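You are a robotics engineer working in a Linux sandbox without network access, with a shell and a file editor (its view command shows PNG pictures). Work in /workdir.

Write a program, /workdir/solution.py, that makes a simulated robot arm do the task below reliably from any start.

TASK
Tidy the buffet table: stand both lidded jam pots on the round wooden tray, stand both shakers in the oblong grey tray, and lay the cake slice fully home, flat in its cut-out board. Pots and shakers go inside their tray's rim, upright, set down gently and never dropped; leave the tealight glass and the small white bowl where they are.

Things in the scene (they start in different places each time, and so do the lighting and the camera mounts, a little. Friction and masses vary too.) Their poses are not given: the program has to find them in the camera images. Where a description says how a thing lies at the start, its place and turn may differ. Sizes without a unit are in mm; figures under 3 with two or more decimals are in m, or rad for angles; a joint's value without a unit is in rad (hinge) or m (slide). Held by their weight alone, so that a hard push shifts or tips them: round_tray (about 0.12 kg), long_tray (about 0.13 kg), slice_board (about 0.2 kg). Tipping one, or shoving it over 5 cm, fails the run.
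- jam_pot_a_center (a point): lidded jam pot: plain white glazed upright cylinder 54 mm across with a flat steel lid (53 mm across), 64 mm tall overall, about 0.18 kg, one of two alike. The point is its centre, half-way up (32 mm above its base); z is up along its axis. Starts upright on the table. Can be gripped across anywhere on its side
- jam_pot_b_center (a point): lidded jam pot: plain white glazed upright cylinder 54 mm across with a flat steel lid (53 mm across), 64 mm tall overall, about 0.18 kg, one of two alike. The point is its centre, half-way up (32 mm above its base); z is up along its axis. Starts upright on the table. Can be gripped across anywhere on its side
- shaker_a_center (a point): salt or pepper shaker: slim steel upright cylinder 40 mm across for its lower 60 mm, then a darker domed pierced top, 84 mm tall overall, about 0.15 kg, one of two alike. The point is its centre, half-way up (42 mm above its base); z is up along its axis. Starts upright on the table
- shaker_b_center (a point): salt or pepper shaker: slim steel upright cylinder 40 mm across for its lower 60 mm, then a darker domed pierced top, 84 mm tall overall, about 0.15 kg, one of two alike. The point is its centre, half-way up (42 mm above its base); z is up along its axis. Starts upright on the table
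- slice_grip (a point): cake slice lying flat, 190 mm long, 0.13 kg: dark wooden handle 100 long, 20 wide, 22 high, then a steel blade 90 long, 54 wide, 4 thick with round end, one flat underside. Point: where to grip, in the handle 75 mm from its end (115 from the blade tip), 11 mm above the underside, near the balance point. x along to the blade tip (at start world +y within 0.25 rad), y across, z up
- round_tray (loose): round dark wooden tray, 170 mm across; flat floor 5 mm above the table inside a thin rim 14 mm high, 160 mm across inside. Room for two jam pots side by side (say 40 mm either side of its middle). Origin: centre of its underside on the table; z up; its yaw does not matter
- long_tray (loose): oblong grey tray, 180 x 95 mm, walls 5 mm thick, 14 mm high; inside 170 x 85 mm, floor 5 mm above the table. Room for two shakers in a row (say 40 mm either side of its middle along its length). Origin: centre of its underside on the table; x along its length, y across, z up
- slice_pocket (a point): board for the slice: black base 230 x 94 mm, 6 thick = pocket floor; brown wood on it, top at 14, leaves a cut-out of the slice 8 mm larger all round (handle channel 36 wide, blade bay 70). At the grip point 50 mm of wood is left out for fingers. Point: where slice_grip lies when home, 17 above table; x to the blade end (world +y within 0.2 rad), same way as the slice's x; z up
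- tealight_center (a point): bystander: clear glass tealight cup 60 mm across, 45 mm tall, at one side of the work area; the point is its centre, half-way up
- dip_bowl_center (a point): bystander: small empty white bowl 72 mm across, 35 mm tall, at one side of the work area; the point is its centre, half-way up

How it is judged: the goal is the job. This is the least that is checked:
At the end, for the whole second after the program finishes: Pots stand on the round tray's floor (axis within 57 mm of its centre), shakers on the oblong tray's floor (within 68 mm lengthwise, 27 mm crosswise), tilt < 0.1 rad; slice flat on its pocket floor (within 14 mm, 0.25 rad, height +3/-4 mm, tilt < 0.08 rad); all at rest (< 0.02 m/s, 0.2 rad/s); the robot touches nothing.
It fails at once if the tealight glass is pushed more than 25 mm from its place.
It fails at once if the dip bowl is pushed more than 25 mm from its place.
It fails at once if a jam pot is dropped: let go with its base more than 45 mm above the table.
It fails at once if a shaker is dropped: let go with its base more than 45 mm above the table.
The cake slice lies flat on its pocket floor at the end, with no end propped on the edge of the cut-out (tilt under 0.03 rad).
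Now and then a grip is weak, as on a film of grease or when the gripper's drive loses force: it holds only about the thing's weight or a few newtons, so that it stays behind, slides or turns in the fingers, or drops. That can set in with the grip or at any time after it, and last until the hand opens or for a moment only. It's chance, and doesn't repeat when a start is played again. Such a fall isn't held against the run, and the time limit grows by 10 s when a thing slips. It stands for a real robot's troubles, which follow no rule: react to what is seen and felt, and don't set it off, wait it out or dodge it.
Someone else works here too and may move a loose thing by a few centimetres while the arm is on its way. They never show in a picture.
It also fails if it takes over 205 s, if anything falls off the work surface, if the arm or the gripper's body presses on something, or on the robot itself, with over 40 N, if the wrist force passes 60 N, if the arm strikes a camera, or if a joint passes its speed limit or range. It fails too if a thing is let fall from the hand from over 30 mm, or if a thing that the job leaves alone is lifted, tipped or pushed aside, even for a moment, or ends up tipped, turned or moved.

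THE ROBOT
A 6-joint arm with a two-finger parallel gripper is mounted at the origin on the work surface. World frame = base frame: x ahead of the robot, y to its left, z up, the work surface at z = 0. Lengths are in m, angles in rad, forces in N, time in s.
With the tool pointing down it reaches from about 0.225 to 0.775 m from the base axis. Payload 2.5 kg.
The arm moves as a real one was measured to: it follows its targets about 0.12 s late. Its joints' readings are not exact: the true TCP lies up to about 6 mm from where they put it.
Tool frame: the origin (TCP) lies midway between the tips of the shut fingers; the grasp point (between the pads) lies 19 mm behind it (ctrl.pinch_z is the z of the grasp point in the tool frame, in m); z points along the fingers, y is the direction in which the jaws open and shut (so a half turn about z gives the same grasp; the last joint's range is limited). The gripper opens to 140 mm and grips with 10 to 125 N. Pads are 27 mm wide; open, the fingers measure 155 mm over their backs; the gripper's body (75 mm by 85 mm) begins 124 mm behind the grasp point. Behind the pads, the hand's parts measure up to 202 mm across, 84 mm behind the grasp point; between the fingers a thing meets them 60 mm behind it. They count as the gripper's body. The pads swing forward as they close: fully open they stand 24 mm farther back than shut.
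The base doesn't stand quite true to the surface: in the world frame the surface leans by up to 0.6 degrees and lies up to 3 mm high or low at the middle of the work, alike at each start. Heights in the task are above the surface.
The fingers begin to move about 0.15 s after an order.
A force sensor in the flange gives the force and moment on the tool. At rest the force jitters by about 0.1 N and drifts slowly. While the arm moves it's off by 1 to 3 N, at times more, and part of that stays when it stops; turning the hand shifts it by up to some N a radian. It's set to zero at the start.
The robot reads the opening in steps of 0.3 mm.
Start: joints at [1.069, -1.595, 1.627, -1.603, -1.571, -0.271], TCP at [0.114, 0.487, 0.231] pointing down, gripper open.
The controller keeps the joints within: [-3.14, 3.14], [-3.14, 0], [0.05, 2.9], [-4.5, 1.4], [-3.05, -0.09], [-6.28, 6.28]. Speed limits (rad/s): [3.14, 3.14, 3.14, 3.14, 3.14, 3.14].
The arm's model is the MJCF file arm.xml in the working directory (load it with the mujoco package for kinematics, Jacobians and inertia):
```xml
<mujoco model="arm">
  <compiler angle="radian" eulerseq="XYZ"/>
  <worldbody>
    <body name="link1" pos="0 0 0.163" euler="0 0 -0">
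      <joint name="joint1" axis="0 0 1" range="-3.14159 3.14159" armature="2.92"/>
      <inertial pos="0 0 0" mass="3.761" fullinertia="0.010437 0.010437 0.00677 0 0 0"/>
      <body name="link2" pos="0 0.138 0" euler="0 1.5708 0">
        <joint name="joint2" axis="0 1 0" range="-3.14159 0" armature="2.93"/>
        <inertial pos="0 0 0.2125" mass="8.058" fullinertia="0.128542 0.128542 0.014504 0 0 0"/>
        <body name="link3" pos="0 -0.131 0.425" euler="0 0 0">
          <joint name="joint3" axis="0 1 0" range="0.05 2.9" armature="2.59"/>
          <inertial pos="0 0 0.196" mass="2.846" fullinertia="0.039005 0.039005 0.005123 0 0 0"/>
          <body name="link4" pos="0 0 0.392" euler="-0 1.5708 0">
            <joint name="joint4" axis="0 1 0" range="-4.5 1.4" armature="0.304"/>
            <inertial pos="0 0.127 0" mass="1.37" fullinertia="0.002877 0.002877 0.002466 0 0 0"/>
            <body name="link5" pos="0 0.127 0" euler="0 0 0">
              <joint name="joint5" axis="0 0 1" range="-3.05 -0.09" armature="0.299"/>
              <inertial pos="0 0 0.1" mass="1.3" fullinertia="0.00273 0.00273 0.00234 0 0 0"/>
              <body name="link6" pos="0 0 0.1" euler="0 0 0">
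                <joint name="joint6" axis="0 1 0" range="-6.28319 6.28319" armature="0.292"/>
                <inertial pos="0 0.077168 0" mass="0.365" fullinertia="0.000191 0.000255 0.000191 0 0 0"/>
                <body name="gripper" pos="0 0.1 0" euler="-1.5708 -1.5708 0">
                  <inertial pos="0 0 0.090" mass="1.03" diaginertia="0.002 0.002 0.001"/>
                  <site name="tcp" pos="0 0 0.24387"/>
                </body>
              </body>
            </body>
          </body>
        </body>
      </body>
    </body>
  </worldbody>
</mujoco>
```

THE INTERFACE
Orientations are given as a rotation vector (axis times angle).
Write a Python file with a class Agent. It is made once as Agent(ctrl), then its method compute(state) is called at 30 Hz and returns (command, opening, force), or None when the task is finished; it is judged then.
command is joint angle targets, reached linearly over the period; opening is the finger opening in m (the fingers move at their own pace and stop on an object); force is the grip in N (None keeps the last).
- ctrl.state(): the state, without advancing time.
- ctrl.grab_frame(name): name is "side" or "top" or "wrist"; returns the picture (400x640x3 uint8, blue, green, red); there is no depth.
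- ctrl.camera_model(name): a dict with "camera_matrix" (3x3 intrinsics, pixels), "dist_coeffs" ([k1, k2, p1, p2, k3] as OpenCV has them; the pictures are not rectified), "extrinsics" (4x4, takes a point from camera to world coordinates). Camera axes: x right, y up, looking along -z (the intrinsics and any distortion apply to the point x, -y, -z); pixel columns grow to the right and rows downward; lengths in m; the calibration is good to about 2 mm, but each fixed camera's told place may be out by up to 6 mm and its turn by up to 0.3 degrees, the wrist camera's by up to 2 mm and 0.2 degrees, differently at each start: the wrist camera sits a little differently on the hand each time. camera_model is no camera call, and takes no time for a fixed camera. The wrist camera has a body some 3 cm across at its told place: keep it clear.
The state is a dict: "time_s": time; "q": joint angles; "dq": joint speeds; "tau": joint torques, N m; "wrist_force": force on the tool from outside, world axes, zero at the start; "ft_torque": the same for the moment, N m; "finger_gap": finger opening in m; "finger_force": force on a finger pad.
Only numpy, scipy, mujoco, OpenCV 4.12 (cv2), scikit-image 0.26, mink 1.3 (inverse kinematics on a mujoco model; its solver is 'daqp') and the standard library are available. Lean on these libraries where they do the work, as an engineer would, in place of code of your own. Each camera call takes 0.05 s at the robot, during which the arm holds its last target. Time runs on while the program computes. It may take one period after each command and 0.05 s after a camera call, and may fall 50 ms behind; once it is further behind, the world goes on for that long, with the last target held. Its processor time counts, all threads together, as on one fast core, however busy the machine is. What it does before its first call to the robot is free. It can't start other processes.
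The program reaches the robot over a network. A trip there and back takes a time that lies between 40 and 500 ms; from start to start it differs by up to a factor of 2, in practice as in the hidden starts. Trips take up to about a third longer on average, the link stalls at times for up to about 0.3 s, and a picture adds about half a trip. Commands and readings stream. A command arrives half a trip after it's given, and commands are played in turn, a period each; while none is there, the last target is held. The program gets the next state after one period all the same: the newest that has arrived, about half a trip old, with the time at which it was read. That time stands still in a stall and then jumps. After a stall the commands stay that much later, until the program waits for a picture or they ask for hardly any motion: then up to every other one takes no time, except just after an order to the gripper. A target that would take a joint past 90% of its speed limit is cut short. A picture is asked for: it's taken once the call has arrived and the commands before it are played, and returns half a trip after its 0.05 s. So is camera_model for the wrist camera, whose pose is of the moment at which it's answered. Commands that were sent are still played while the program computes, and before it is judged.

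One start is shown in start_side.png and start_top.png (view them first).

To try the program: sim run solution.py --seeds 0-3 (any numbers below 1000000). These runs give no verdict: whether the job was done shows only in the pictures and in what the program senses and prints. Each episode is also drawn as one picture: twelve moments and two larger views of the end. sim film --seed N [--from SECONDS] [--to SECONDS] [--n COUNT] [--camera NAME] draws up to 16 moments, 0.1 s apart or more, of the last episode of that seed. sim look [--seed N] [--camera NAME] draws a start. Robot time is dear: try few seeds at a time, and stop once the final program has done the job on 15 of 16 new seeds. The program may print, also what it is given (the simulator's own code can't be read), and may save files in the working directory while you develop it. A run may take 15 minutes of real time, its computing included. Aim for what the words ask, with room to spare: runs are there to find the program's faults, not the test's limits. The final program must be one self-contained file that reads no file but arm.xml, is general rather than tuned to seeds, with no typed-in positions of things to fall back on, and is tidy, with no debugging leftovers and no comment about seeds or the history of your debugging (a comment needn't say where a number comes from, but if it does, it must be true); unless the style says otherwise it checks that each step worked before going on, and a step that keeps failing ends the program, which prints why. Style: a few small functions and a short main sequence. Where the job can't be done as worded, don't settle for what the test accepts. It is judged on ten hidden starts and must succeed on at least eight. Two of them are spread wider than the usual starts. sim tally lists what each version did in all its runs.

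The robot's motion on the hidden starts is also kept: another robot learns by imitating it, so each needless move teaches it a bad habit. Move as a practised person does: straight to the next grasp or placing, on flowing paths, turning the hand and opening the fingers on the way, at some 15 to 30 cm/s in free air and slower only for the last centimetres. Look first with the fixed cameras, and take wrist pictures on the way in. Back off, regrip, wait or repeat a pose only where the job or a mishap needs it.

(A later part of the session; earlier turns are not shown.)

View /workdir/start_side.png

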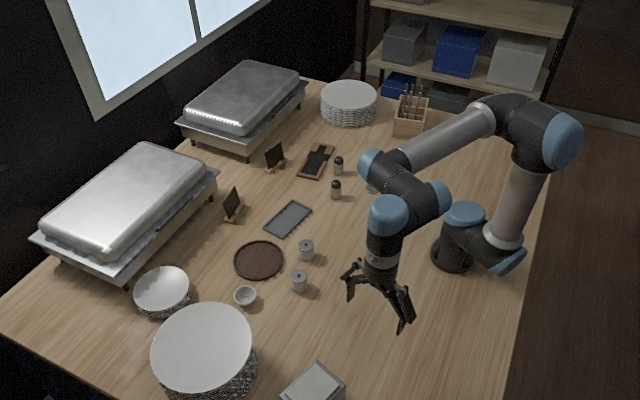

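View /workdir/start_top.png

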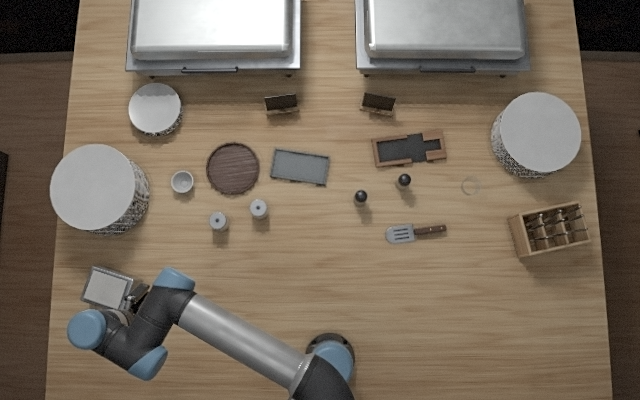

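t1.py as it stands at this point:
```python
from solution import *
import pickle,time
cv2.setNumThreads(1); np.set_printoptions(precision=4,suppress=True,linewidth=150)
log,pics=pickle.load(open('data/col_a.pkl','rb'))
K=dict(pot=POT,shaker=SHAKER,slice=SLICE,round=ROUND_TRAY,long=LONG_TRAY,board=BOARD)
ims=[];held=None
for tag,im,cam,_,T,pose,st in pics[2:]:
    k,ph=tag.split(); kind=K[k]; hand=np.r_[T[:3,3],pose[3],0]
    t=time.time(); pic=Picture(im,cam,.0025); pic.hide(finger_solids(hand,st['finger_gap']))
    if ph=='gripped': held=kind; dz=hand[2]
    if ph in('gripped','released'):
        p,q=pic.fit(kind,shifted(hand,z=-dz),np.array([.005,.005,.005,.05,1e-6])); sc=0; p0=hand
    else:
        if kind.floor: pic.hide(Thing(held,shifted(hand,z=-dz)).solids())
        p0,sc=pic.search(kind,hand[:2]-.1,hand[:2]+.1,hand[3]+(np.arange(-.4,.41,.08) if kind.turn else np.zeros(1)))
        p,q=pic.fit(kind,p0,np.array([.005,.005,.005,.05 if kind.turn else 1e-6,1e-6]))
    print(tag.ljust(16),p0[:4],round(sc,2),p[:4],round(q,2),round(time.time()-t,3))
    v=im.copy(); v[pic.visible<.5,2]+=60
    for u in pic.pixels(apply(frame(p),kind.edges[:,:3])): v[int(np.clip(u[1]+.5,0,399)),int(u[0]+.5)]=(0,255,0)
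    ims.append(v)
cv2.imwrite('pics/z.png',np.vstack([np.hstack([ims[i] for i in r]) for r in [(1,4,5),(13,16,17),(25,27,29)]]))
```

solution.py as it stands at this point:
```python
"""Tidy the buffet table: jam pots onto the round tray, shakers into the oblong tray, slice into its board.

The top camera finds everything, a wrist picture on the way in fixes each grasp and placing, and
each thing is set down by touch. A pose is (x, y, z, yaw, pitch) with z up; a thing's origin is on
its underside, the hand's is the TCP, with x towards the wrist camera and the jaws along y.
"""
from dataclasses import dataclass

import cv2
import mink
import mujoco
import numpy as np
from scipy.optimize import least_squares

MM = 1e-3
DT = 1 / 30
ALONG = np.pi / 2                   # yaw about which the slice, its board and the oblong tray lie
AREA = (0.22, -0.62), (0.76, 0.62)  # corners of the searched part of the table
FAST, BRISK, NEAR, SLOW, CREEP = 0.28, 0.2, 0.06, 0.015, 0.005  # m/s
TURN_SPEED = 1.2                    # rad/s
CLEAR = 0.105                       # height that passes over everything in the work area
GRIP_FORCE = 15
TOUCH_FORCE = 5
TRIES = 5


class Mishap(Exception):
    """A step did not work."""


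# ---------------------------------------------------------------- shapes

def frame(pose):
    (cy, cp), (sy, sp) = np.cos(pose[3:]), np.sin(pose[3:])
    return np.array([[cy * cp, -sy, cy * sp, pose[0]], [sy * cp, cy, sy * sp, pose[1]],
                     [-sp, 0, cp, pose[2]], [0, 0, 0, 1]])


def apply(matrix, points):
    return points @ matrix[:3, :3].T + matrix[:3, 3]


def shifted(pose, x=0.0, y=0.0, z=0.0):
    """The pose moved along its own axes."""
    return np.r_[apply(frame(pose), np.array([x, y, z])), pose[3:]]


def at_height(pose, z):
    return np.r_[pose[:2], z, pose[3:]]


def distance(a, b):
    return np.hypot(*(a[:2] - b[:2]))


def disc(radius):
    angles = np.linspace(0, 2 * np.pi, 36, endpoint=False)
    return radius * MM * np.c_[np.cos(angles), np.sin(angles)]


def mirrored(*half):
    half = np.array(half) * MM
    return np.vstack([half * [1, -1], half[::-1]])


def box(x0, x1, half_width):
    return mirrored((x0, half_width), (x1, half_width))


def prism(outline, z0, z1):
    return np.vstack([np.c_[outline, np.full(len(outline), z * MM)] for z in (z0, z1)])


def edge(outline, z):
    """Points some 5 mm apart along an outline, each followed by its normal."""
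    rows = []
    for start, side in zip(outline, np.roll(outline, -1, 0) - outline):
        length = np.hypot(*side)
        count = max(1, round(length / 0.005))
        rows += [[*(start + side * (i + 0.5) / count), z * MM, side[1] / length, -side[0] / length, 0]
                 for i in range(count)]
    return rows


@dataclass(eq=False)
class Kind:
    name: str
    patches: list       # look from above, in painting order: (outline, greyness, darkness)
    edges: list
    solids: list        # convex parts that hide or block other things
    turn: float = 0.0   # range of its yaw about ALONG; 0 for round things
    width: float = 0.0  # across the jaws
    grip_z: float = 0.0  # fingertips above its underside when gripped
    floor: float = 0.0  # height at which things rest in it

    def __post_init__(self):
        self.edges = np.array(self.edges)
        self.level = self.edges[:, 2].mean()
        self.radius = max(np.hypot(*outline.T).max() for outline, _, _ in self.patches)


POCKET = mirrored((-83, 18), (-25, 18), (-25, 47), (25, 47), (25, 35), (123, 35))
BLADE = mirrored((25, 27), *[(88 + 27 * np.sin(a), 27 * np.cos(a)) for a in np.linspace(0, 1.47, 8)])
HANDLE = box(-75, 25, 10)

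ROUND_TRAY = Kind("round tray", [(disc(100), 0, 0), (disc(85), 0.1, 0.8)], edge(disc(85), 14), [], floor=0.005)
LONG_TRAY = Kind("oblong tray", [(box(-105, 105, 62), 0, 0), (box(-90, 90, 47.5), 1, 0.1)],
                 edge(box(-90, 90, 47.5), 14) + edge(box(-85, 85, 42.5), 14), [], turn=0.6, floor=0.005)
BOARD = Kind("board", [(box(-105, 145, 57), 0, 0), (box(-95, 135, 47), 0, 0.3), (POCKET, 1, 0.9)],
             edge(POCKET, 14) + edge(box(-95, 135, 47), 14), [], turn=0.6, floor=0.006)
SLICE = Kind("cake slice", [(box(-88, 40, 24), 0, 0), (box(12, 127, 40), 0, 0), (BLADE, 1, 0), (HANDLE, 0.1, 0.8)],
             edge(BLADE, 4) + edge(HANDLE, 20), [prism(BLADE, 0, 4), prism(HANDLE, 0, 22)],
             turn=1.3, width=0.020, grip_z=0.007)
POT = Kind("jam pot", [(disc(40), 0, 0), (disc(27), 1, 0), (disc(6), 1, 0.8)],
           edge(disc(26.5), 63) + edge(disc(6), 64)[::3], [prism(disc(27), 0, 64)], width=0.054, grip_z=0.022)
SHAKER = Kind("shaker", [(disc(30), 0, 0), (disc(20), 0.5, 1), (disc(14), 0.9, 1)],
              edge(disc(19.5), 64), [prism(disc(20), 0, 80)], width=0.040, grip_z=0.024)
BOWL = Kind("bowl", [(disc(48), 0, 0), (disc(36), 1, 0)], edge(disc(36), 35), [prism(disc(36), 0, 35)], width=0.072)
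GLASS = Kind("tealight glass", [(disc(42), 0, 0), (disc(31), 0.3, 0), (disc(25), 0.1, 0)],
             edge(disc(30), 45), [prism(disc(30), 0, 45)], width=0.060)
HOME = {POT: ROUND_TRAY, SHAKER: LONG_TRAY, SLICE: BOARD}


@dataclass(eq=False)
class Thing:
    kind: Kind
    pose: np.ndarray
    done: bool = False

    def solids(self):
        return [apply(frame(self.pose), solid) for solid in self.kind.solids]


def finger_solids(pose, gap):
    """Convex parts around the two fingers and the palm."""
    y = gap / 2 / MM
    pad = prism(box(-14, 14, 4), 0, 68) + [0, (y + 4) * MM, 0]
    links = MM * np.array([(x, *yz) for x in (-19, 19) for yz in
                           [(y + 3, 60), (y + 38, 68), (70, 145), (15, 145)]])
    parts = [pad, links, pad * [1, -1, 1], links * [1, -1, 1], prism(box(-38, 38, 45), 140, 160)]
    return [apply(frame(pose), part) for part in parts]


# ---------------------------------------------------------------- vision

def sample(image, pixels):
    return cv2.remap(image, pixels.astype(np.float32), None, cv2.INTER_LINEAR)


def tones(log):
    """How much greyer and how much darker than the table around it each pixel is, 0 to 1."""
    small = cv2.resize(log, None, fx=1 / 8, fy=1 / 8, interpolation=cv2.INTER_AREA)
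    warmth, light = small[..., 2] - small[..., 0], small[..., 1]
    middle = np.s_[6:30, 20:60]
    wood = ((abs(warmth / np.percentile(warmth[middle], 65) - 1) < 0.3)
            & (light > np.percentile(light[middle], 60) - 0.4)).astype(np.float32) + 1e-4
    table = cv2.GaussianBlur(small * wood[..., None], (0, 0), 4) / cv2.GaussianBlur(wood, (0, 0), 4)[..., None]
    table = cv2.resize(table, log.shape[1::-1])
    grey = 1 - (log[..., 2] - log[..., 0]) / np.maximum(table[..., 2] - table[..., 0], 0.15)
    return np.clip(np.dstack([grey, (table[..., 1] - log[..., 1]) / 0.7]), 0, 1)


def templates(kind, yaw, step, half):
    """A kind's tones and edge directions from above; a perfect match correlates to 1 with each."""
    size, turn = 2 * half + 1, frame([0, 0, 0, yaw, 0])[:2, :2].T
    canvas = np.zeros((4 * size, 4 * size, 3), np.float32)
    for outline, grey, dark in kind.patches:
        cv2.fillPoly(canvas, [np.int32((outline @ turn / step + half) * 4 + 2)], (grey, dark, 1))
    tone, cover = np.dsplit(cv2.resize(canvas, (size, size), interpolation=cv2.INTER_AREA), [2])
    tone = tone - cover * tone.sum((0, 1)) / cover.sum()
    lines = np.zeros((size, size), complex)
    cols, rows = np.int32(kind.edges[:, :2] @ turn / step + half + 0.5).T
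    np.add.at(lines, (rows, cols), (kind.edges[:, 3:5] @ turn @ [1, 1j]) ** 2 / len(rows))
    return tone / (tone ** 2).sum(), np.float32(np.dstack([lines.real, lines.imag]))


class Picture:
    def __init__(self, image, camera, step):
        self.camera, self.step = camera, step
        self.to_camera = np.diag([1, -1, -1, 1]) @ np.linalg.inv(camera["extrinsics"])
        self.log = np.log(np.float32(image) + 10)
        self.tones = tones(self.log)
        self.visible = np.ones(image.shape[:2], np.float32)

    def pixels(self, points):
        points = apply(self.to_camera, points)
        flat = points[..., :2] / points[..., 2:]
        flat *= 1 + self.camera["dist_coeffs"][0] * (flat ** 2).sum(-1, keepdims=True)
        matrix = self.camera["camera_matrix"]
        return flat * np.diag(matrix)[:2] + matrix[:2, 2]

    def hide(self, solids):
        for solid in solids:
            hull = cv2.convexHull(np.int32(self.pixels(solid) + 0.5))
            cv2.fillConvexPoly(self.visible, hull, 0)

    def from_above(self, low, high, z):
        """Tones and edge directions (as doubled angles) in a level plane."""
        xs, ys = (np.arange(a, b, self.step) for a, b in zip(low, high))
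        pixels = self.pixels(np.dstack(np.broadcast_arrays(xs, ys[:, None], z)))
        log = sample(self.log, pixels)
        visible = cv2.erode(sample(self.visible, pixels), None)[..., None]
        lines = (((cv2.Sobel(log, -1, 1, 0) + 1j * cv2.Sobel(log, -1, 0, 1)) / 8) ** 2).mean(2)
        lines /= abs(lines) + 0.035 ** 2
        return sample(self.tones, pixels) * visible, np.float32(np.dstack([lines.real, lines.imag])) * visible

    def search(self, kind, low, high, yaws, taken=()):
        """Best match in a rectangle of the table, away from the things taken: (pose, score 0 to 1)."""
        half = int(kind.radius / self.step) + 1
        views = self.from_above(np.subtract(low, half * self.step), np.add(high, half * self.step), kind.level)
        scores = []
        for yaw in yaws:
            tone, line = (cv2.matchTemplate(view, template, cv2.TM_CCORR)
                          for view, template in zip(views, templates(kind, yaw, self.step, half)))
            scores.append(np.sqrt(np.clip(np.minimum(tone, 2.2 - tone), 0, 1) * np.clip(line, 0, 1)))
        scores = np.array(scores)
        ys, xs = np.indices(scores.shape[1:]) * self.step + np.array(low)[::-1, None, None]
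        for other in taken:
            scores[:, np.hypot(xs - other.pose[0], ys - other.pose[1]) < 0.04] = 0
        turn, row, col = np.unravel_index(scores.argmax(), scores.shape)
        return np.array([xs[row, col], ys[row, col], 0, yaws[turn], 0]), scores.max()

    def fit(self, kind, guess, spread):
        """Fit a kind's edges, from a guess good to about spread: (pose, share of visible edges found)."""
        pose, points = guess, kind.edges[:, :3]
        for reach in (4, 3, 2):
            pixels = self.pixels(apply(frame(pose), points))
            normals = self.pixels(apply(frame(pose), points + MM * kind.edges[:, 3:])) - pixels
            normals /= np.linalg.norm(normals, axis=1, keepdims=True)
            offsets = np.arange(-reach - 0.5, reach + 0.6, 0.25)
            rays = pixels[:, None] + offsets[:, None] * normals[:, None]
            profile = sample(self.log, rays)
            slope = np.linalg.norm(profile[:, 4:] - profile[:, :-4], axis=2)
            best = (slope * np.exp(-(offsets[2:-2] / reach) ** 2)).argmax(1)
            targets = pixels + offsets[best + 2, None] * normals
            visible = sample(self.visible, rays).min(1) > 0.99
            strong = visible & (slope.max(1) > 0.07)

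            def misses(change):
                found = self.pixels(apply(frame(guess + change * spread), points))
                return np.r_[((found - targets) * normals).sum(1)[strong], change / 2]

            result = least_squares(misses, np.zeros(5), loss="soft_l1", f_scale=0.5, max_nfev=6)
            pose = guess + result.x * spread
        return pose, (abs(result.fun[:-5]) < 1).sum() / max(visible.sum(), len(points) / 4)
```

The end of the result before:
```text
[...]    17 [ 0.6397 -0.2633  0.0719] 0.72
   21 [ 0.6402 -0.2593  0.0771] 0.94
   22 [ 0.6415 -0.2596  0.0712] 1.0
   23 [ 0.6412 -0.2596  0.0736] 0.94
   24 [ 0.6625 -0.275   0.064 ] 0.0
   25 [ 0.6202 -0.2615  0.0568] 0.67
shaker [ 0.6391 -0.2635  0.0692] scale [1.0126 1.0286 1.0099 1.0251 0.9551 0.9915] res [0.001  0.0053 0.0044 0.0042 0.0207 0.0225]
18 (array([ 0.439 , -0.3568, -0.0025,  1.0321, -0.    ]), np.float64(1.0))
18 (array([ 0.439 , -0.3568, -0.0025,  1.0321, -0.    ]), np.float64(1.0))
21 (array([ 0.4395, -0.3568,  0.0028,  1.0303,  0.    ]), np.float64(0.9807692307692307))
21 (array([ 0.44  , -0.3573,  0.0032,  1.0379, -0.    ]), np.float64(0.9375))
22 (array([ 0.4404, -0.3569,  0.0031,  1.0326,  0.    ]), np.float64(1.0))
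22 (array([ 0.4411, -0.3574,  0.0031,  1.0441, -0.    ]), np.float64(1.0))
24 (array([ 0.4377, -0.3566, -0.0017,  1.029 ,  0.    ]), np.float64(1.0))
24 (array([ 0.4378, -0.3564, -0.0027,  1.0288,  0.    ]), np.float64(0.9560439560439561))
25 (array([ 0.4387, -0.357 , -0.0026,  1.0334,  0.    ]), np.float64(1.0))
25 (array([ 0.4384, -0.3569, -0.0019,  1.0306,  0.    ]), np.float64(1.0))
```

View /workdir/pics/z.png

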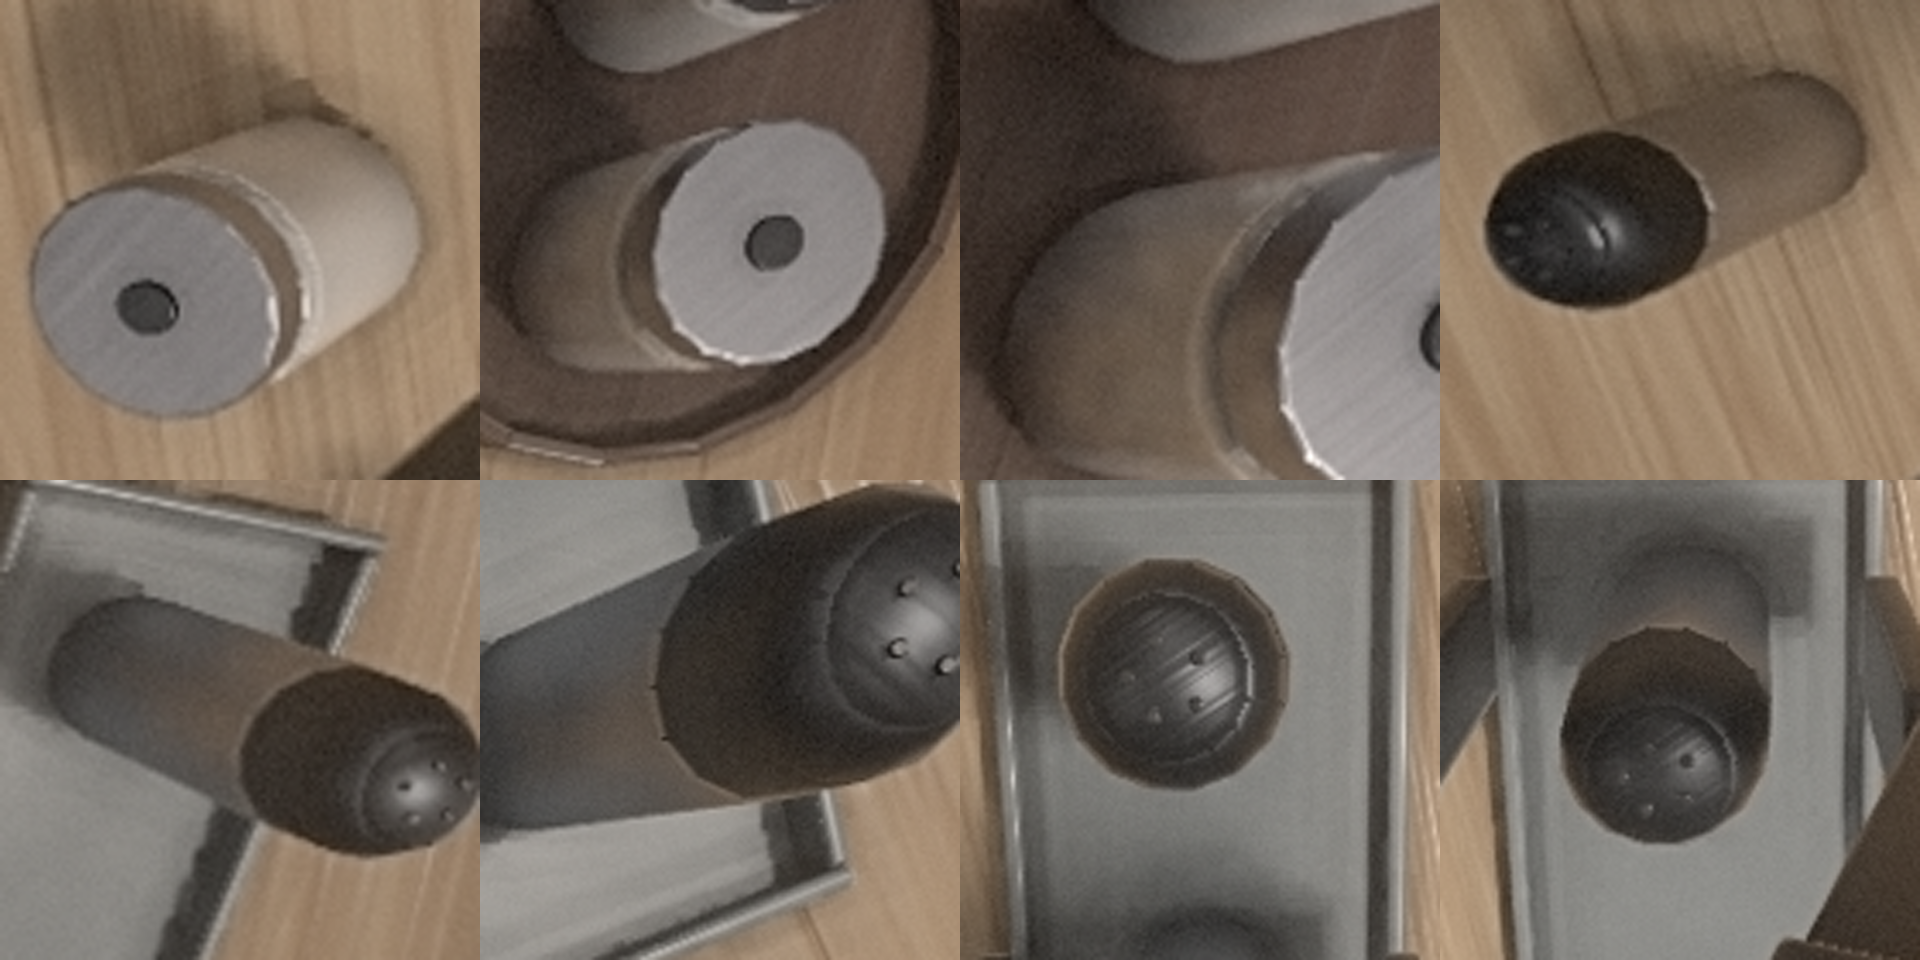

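```bash
cd /workdir; python - <<'E'
s=open('solution.py').read()
s=s.replace('''    pad = prism(box(-14, 14, 4), 0, 68) + [0, (y + 4) * MM, 0]
    links = MM * np.array([(x, *yz) for x in (-19, 19) for yz in
                           [(y + 3, 60), (y + 38, 68), (70, 145), (15, 145)]])
    parts = [pad, links, pad * [1, -1, 1], links * [1, -1, 1], prism(box(-38, 38, 45), 140, 160)]
    return [apply(frame(pose), part) for part in parts]
''','''    sections = [(14, [(y, 0), (y + 8, 0), (y + 19, 68), (y, 68)]),
                (11, [(y + 3, 66), (y + 40, 72), (70, 165), (11, 165)]),
                (18, [(0, 150), (40, 150), (40, 170), (0, 170)])]
    return [apply(frame(pose), MM * np.array([(x, side * y, z) for x in (-half, half) for y, z in section]))
            for half, section in sections for side in (-1, 1)]
''').replace('def finger_solids','def hand_solids')
s=s.replace('edge(disc(26.5), 63)','edge(disc(25.7), 63)').replace('edge(disc(19.5), 64)','edge(disc(20), 63)')
s=s.replace('grip_z=0.022','grip_z=0.024').replace('grip_z=0.007','grip_z=0.008')
s=s.replace("from dataclasses import dataclass\n","from dataclasses import dataclass\nfrom itertools import permutations\n")
s=s.replace("from scipy.optimize import least_squares\n","from scipy.optimize import least_squares\nfrom scipy.spatial.distance import cdist\n")
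a=s.index('    def from_above'); b=s.index('    def fit(')
s=s[:a]+'''    def from_above(self, low, high, z):
        """Tones, edge directions (as doubled angles) and visibility in a level plane."""
        xs, ys = (np.arange(a, b, self.step) for a, b in zip(low, high))
        pixels = self.pixels(np.dstack(np.broadcast_arrays(xs, ys[:, None], z)))
        log = sample(self.log, pixels)
        visible = cv2.erode(sample(self.visible, pixels), None)[..., None]
        lines = (((cv2.Sobel(log, -1, 1, 0) + 1j * cv2.Sobel(log, -1, 0, 1)) / 8) ** 2).mean(2)
        lines /= abs(lines) + 0.035 ** 2
        return sample(self.tones, pixels) * visible, np.dstack([lines.real, lines.imag]) * visible, visible

    def search(self, kind, middle, span, turn, taken=()):
        """Best match within span (x, y) and turn of a pose, away from the things taken: (pose, score)."""
        half = int(kind.radius / self.step) + 1
        low, high = middle[:2] - span, middle[:2] + span
        views = self.from_above(low - half * self.step, high + half * self.step, middle[2] + kind.level)
        yaws = middle[3] + np.arange(-turn, turn + 0.01, 0.1)
        scores = []
        for yaw in yaws:
            tone, line, share = (cv2.matchTemplate(np.float32(view), np.float32(template), cv2.TM_CCORR)
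                                 for view, template in zip(views, templates(kind, yaw, self.step, half)))
            tone, line = np.array([tone, line]) / np.maximum(share, 0.5)
            scores.append(np.sqrt(np.clip(np.minimum(tone, 2.2 - tone), 0, 1) * np.clip(line, 0, 1)))
        scores = np.array(scores)
        ys, xs = np.indices(scores.shape[1:]) * self.step + low[::-1, None, None]
        for other in taken:
            scores[:, np.hypot(xs - other.pose[0], ys - other.pose[1]) < 0.04] = 0
        index, row, col = np.unravel_index(scores.argmax(), scores.shape)
        return np.array([xs[row, col], ys[row, col], middle[2], yaws[index], 0]), scores.max()

'''+s[b:]
s=s.replace("return tone / (tone ** 2).sum(), np.float32(np.dstack([lines.real, lines.imag]))","return tone / (tone ** 2).sum(), np.dstack([lines.real, lines.imag]), abs(lines)")
s=s.replace('''"""A kind's tones and edge directions from above; a perfect match correlates to 1 with each."""''','''"""A kind's tones, edge directions and edges from above; a perfect match correlates to 1 with each."""''')
s=s.replace("AREA = (0.22, -0.62), (0.76, 0.62)  # corners of the searched part of the table","AREA = np.array([0.5, 0, 0, ALONG, 0]), (0.27, 0.62)  # middle and half size of the searched part of the table")
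s=s.replace("TRIES = 5\n","SPOT = 0.038                        # the two places in a tray, either side of its middle\nTRIES = 5\n")
s+='''

def survey(picture):
    """Every thing on the table, from a picture of the top camera."""
    things = []
    for kind in (BOARD, LONG_TRAY, ROUND_TRAY, SLICE, POT, POT, SHAKER, SHAKER, BOWL, GLASS):
        taken = [thing for thing in things if thing.kind.width and thing.kind is not SLICE]
        pose, score = picture.search(kind, *AREA, kind.turn, taken)
        if score > 0.4:
            pose, _ = picture.fit(kind, pose, np.array([0.004, 0.004, 0, 0.05 * bool(kind.turn), 0]))
            things.append(Thing(kind, pose))
        elif kind not in (BOWL, GLASS):
            raise Mishap(f"the top camera finds no {kind.name}")
    return things


def refind(picture, thing, things, span=0.075):
    """Update a thing's pose from a wrist picture. False if it is not seen near where it was."""
    kind = thing.kind
    taken = [other for other in things if other is not thing and other.kind is kind]
    pose, score = picture.search(kind, thing.pose, span, min(kind.turn, 4 * span), taken)
    pose, share = picture.fit(kind, pose, np.array([0.004, 0.004, 0.0005, 0.05 * bool(kind.turn), 0]))
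    seen = score > 0.35 and share > 0.5
    if seen:
        thing.pose = pose
    return seen


def in_hand(picture, kind, hand):
    """Pose of the held thing, which may have slid or turned between the pads; None if not made out."""
    if kind is SLICE:
        slips = [(0, pitch) for pitch in (0, 0.15, -0.15, 0.3, -0.3)]
        spread = np.array([0.002, 0.002, 0.002, 0.01, 0.05])
    else:
        slips = [(down, 0) for down in (0, 0.01, 0.02, 0.03)]
        spread = np.array([0.0003, 0.0003, 0.005, 0, 0])
    for down, pitch in slips:
        pose, share = picture.fit(kind, shifted(hand + [0, 0, 0, 0, pitch], z=-kind.grip_z - down), spread)
        if share > 0.7:
            return pose
    return None


# ---------------------------------------------------------------- the robot

TOOL = np.diag([1.0, -1, -1, 1])  # between the hand's frame and the tool frame


class Robot:
    """Motions are generators that yield once per control period."""

    def __init__(self, ctrl):
        model = mujoco.MjModel.from_xml_path("arm.xml")
        self.target, self.actual = mink.Configuration(model), mink.Configuration(model)
        self.task = mink.FrameTask("tcp", "site", position_cost=1, orientation_cost=1)
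        self.ctrl, self.state = ctrl, ctrl.state()
        self.target.update(self.state["q"])
        self.pose = self.start = np.array([0, 0, 0, ALONG, 0])
        self.pose = self.start = self.hand()
        self.opening = self.gap
        self.wrist_camera = ctrl.camera_model("wrist")
        self.mount = np.linalg.inv(self.hand_frame()) @ self.wrist_camera["extrinsics"]

    @property
    def gap(self):
        return self.state["finger_gap"]

    def hand_frame(self):
        self.actual.update(self.state["q"])
        return self.actual.get_transform_frame_to_world("tcp", "site").as_matrix() @ TOOL

    def hand(self):
        """Where the joints say the hand is, turned as it was told."""
        return np.r_[self.hand_frame()[:3, 3], self.pose[3:]]

    def command(self):
        self.task.set_target(mink.SE3.from_matrix(frame(self.pose) @ TOOL))
        for _ in range(2):
            self.target.integrate_inplace(mink.solve_ik(self.target, [self.task], 1, "daqp", 1e-6), 1)
        return self.target.q.copy(), self.opening, GRIP_FORCE

    def wait(self, seconds, until=lambda: False):
        for _ in range(round(seconds / DT)):
            if until():
                return True
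            yield
        return False

    def move(self, legs, until=lambda: False, opening=None):
        """Flow through legs of (pose, speed), setting the opening half-way. True if cut short."""
        poses = np.array([self.pose] + [pose for pose, _ in legs])
        steps = np.diff(poses, axis=0)
        durations = np.maximum(np.linalg.norm(steps[:, :3], axis=1) / [speed for _, speed in legs],
                               abs(steps[:, 3:]).max(1) / TURN_SPEED)
        times = np.r_[0, np.cumsum(durations + 1e-6)]
        window = np.hanning(15)[1:-1]
        ticks = np.arange(2 - len(window), times[-1] / DT + len(window)) * DT
        path = np.transpose([np.convolve(np.interp(ticks, times, axis), window / window.sum(), "valid")
                             for axis in poses.T])
        for index, self.pose in enumerate(path):
            if opening and index == len(path) // 2:
                self.opening = opening
            yield
            if until():
                return True
        return False

    def travel(self, goal, **options):
        """Rise to the goal's height and cross to it, keeping away from the arm's own base."""
        legs = [(at_height(self.pose, goal[2]), BRISK)] if self.pose[2] < CLEAR else []
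        line = np.linspace(at_height(self.pose, goal[2]), goal, 30)
        radii = np.hypot(*line[:, :2].T)
        if radii.min() < 0.28 and 0 < radii.argmin() < len(line) - 1:
            legs.append((line[radii.argmin()] * np.r_[[0.3 / radii.min()] * 2, 1, 1, 1], FAST))
        return (yield from self.move(legs + [(goal, FAST)], **options))

    def lower(self, legs):
        """Move until something is touched from above, and take the pressure off. True if it was."""
        limit = self.state["wrist_force"][2] + TOUCH_FORCE
        touched = yield from self.move(legs, until=lambda: self.state["wrist_force"][2] > limit)
        if touched:
            self.pose = self.hand()
        return touched

    def top_picture(self):
        return Picture(self.ctrl.grab_frame("top"), self.ctrl.camera_model("top"), step=0.004)

    def wrist_picture(self):
        yield from self.wait(0.07)
        image = self.ctrl.grab_frame("wrist")
        self.state = self.ctrl.state()
        picture = Picture(image, dict(self.wrist_camera, extrinsics=self.hand_frame() @ self.mount), step=0.003)
        picture.hide(hand_solids(self.hand(), self.gap))
        return picture


# ---------------------------------------------------------------- the job

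def home_of(thing, things):
    return next(other for other in things if other.kind is HOME[thing.kind])


def local(thing, home):
    """A thing's place in the frame of its tray or board."""
    return apply(np.linalg.inv(frame(home.pose)), thing.pose[:3])[:2]


def is_home(thing, home):
    if thing.kind is SLICE:
        outline = apply(np.linalg.inv(frame(home.pose)) @ frame(thing.pose), SLICE.edges[:, :3])[:, :2]
        return all(cv2.pointPolygonTest(np.float32(POCKET), tuple(point), True) > MM for point in outline)
    return np.hypot(*(abs(local(thing, home)) - [SPOT, 0])) < 0.015


def next_thing(things, hand):
    """The first thing of the shortest tour. The slice goes last, as its low grasp needs the most room."""
    todo = [thing for thing in things if thing.kind in HOME and not thing.done]

    def length(order):
        stops = [hand] + [stop.pose for thing in order for stop in (thing, home_of(thing, things))]
        return order[-1].kind is not SLICE, sum(map(distance, stops, stops[1:]))

    return min(permutations(todo), key=length)[0] if todo else None


def opening_for(thing):
    return thing.kind.width + 0.026


def grasp_pose(thing, things, yaw):
    """The grasp; on a round thing, the least turn from yaw that keeps the fingers off its neighbours."""
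    grasp = at_height(thing.pose, thing.pose[2] + thing.kind.grip_z) * [1, 1, 1, 1, 0]
    if thing.kind is SLICE:
        return grasp
    others = np.vstack([apply(frame(other.pose), other.kind.edges[:, :3])[:, :2]
                        for other in things if other is not thing and other.kind.width])
    reach = np.linspace(-1, 1, 21)[:, None] * (opening_for(thing) / 2 + 0.02)

    def merit(angle):
        room = cdist(grasp[:2] + reach * [-np.sin(angle), np.cos(angle)], others).min()
        return min(room, 0.035) - 0.004 * abs(angle - yaw)

    grasp[3] = max(yaw, *(ALONG + np.radians(np.arange(-90, 91, 5))), key=merit)
    return grasp


def place_pose(thing, things, side):
    """Where a thing is to rest: the slice's pocket, or the spot on the given side of a tray."""
    home = home_of(thing, things)
    return shifted(home.pose, x=0 if thing.kind is SLICE else side * SPOT, z=home.kind.floor)


def free_side(thing, things):
    """The side of the tray that the twin has left free, or else the one away from the thing."""
    home = home_of(thing, things)
    twin = next((other for other in things if other.kind is thing.kind and other.done), thing)
    return -np.copysign(1, local(twin, home)[0])


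def pick(robot, thing, things):
    kind = thing.kind
    grasp = grasp_pose(thing, things, home_of(thing, things).pose[3])
    yield from robot.travel(at_height(grasp, CLEAR + 0.015), opening=opening_for(thing))
    picture = yield from robot.wrist_picture()
    if not refind(picture, thing, things):
        raise Mishap(f"the {kind.name} is not where it was")
    for other in things:
        if other is not thing and other.kind in (POT, SHAKER, BOWL) and distance(other.pose, thing.pose) < 0.13:
            refind(picture, other, things, span=0.04)

    grasp = grasp_pose(thing, things, robot.pose[3])
    legs = [(at_height(grasp, CLEAR), BRISK), (shifted(grasp, z=0.012), BRISK), (grasp, NEAR)]
    if (yield from robot.lower(legs)):
        raise Mishap(f"the fingers met something on the way down to the {kind.name}")
    robot.opening = 0
    yield from robot.wait(1.5, until=lambda: robot.state["finger_force"] > GRIP_FORCE / 2)
    if abs(robot.gap - kind.width) > 0.005 or robot.state["finger_force"] < GRIP_FORCE / 2:
        raise Mishap(f"no firm grip on the {kind.name}")


def place(robot, thing, things):
    kind, home = thing.kind, home_of(thing, things)
    side = free_side(thing, things)
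    goal = place_pose(thing, things, side)
    # The held thing hides what is right below it, so the look is taken a little short of the goal.
    look = shifted(goal, x=-0.02, y=0.08) if kind is SLICE else shifted(goal, x=-SPOT * (side > 0))
    if (yield from robot.travel(at_height(look, CLEAR + kind.grip_z), until=lambda: robot.gap < kind.width - 0.008)):
        raise Mishap(f"the {kind.name} slipped out of the fingers")

    picture = yield from robot.wrist_picture()
    hand = robot.hand()
    held = in_hand(picture, kind, hand)
    thing.pose = shifted(hand, z=-kind.grip_z)
    picture.hide([solid for other in things if other.kind is kind for solid in other.solids()])
    if not refind(picture, home, things):
        raise Mishap(f"the {home.kind.name} is not where it was")

    goal = place_pose(thing, things, side)
    goal[2] = home.kind.floor + robot.grasp_z
    legs = [(at_height(goal, CLEAR + kind.grip_z - 0.01), BRISK), (shifted(goal, z=0.022), BRISK), (shifted(goal, z=0.007), NEAR),
            (shifted(goal, z=0.002), SLOW), (shifted(goal, z=-0.005), CREEP)]
    touched = yield from robot.lower(legs)
    print("   touch", touched, round((robot.pose[2] - goal[2]) * 1000, 1))
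    yield from robot.wait(0.1)
    robot.opening = opening_for(thing)
    yield from robot.wait(0.15)
    picture = yield from robot.wrist_picture()
    yield from robot.wait(1.5, until=lambda: robot.gap > kind.width + 0.01)
    thing.pose = shifted(robot.hand(), z=-kind.grip_z)
    thing.done = refind(picture, thing, things, span=0.025) and is_home(thing, home)
    if not thing.done:
        raise Mishap(f"the {kind.name} is not home")
'''
open('solution.py','w').write(s)
E
cat > t1.py <<'E'
from solution import *
import pickle,time
cv2.setNumThreads(1); np.set_printoptions(precision=4,suppress=True,linewidth=150)
log,pics=pickle.load(open('data/col_a.pkl','rb'))
t=time.time();things=survey(Picture(pics[0][1],pics[0][2],.004));print(time.time()-t)
for x in things: print(x.kind.name,x.pose)
K=dict(pot=POT,shaker=SHAKER,slice=SLICE,round=ROUND_TRAY,long=LONG_TRAY,board=BOARD)
ims=[];held=None
for tag,im,cam,_,T,pose,st in pics[2:]:
    k,ph=tag.split(); kind=K[k]; hand=np.r_[T[:3,3],pose[3],0]
    t=time.time(); pic=Picture(im,cam,.003); pic.hide(hand_solids(hand,st['finger_gap']))
    if ph=='gripped': held=kind; dz=hand[2]
    if kind.floor: pic.hide(Thing(held,shifted(hand,z=-dz)).solids())
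    p0,sc=pic.search(kind,at_height(hand,.006*(ph=='released')),.085,min(kind.turn,.3))
    p,q=pic.fit(kind,p0,np.array([.004,.004,.0005,.05*bool(kind.turn),0]))
    print(tag.ljust(16),p0[:4],round(sc,2),p[:4],round(q,2),round(time.time()-t,3))
    v=im.copy(); v[pic.visible<.5,2]=200
    for u in pic.pixels(apply(frame(p),kind.edges[:,:3])): v[int(np.clip(u[1]+.5,0,399)),int(u[0]+.5)]=(0,255,0)
    ims.append(v)
cv2.imwrite('pics/z.png',np.vstack([np.hstack([ims[i] for i in r]) for r in [(1,4,5),(13,16,17),(25,27,29)]]))
E
python t1.py
```

View /workdir/pics/z.png

```text
1.5027029514312744
board [ 0.6868 -0.0382  0.      1.6699  0.    ]
oblong tray [ 0.6317 -0.287   0.      1.3889  0.    ]
round tray [0.6213 0.3031 0.     1.5708 0.    ]
cake slice [ 0.433  -0.3412  0.      0.9027  0.    ]
jam pot [ 0.5325 -0.061   0.      1.5708  0.    ]
jam pot [0.3719 0.2999 0.     1.5708 0.    ]
shaker [ 0.3585 -0.2308  0.      1.5708  0.    ]
shaker [0.4235 0.1796 0.     1.5708 0.    ]
bowl [0.5345 0.5115 0.     1.5708 0.    ]
tealight glass [ 0.4602 -0.2887  0.      1.5708  0.    ]
pot far          [ 0.532  -0.07    0.      1.5708] 0.7 [ 0.533  -0.0709 -0.0005  1.5708] 1.0 0.03
pot hover        [ 0.534  -0.07    0.      1.5708] 0.68 [ 0.533  -0.0706 -0.0003  1.5708] 0.98 0.03
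pot gripped      [ 0.5312 -0.0701  0.      1.5708] 0.83 [ 0.5326 -0.0708 -0.      1.5708] 0.97 0.027
round far        [0.6289 0.302  0.     1.5708] 0.57 [0.627  0.2997 0.0008 1.5708] 0.58 0.034
round hover      [0.6269 0.296  0.     1.5708] 0.42 [ 0.627   0.2936 -0.0041  1.5708] 0.71 0.035
pot released     [0.624  0.332  0.006  1.5708] 0.67 [0.6254 0.3334 0.0061 1.5708] 0.98 0.03
pot far          [0.373  0.293  0.     1.5708] 0.75 [ 0.3732  0.293  -0.001   1.5708] 1.0 0.03
pot hover        [0.375  0.293  0.     1.5708] 0.74 [ 0.3751  0.2934 -0.0007  1.5708] 0.98 0.03
pot gripped      [0.3723 0.2931 0.     1.5708] 0.83 [0.3737 0.2938 0.0004 1.5708] 0.94 0.03
round far        [0.6288 0.297  0.     1.5708] 0.48 [ 0.6297  0.2957 -0.0017  1.5708] 0.77 0.036
round hover      [0.6268 0.297  0.     1.5708] 0.67 [0.6274 0.2973 0.0003 1.5708] 0.66 0.034
pot released     [0.624  0.333  0.006  1.5708] 0.8 [0.625  0.3343 0.007  1.5708] 0.96 0.028
shaker far       [0.424  0.17   0.     1.5708] 0.77 [ 0.4245  0.1697 -0.0002  1.5708] 1.0 0.025
shaker hover     [0.426  0.17   0.     1.5708] 0.76 [0.4253 0.1699 0.0007 1.5708] 1.0 0.03
shaker gripped   [0.4202 0.167  0.     1.5708] 0.71 [0.4204 0.1662 0.0006 1.5708] 0.95 0.029
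long far         [ 0.6303 -0.2972  0.      1.3708] 0.83 [ 0.629  -0.2987  0.001   1.3837] 0.82 0.086
long hover       [ 0.6299 -0.2967  0.      1.3708] 0.61 [ 0.6303 -0.298  -0.0012  1.3778] 0.9 0.089
shaker released  [ 0.639  -0.2638  0.006   1.3708] 0.61 [ 0.6396 -0.2638  0.0063  1.3708] 0.81 0.034
shaker far       [ 0.355  -0.241   0.      1.5708] 0.76 [ 0.3553 -0.2395 -0.0002  1.5708] 0.97 0.046
shaker hover     [ 0.357  -0.241   0.      1.5708] 0.78 [ 0.3568 -0.2398  0.0008  1.5708] 0.89 0.046
shaker gripped   [ 0.3571 -0.2411  0.      1.5708] 0.77 [ 0.3572 -0.2437  0.0003  1.5708] 0.95 0.055
long far         [ 0.6324 -0.3006  0.      1.3708] 0.77 [ 0.6329 -0.3016  0.0008  1.3847] 0.93 0.087
long hover       [ 0.6289 -0.3001  0.      1.3708] 0.73 [ 0.6294 -0.3014 -0.0003  1.3834] 0.9 0.076
shaker released  [ 0.6411 -0.2612  0.006   1.3708] 0.57 [ 0.6408 -0.2596  0.0059  1.3708] 1.0 0.025
slice far        [ 0.4336 -0.3565  0.      0.9708] 0.71 [ 0.4373 -0.3563 -0.0012  1.022 ] 0.96 0.109
slice hover      [ 0.437  -0.355   0.      0.9708] 0.66 [ 0.4384 -0.3569 -0.0007  1.0298] 1.0 0.147
slice gripped    [ 0.4311 -0.3492  0.      0.9708] 0.78 [ 0.4316 -0.3519 -0.0001  0.9675] 0.99 0.089
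board far        [ 0.6892 -0.0478  0.      1.6708] 0.72 [ 0.6885 -0.0467  0.0008  1.6706] 0.71 0.106
board hover      [ 0.6899 -0.035   0.      1.4708] 0.21 [ 0.6902 -0.0348  0.0005  1.4769] 0.44 0.094
slice released   [ 0.705  -0.044   0.006   1.8708] 0.62 [ 0.7048 -0.0429  0.0059  1.8843] 0.64 0.076
```

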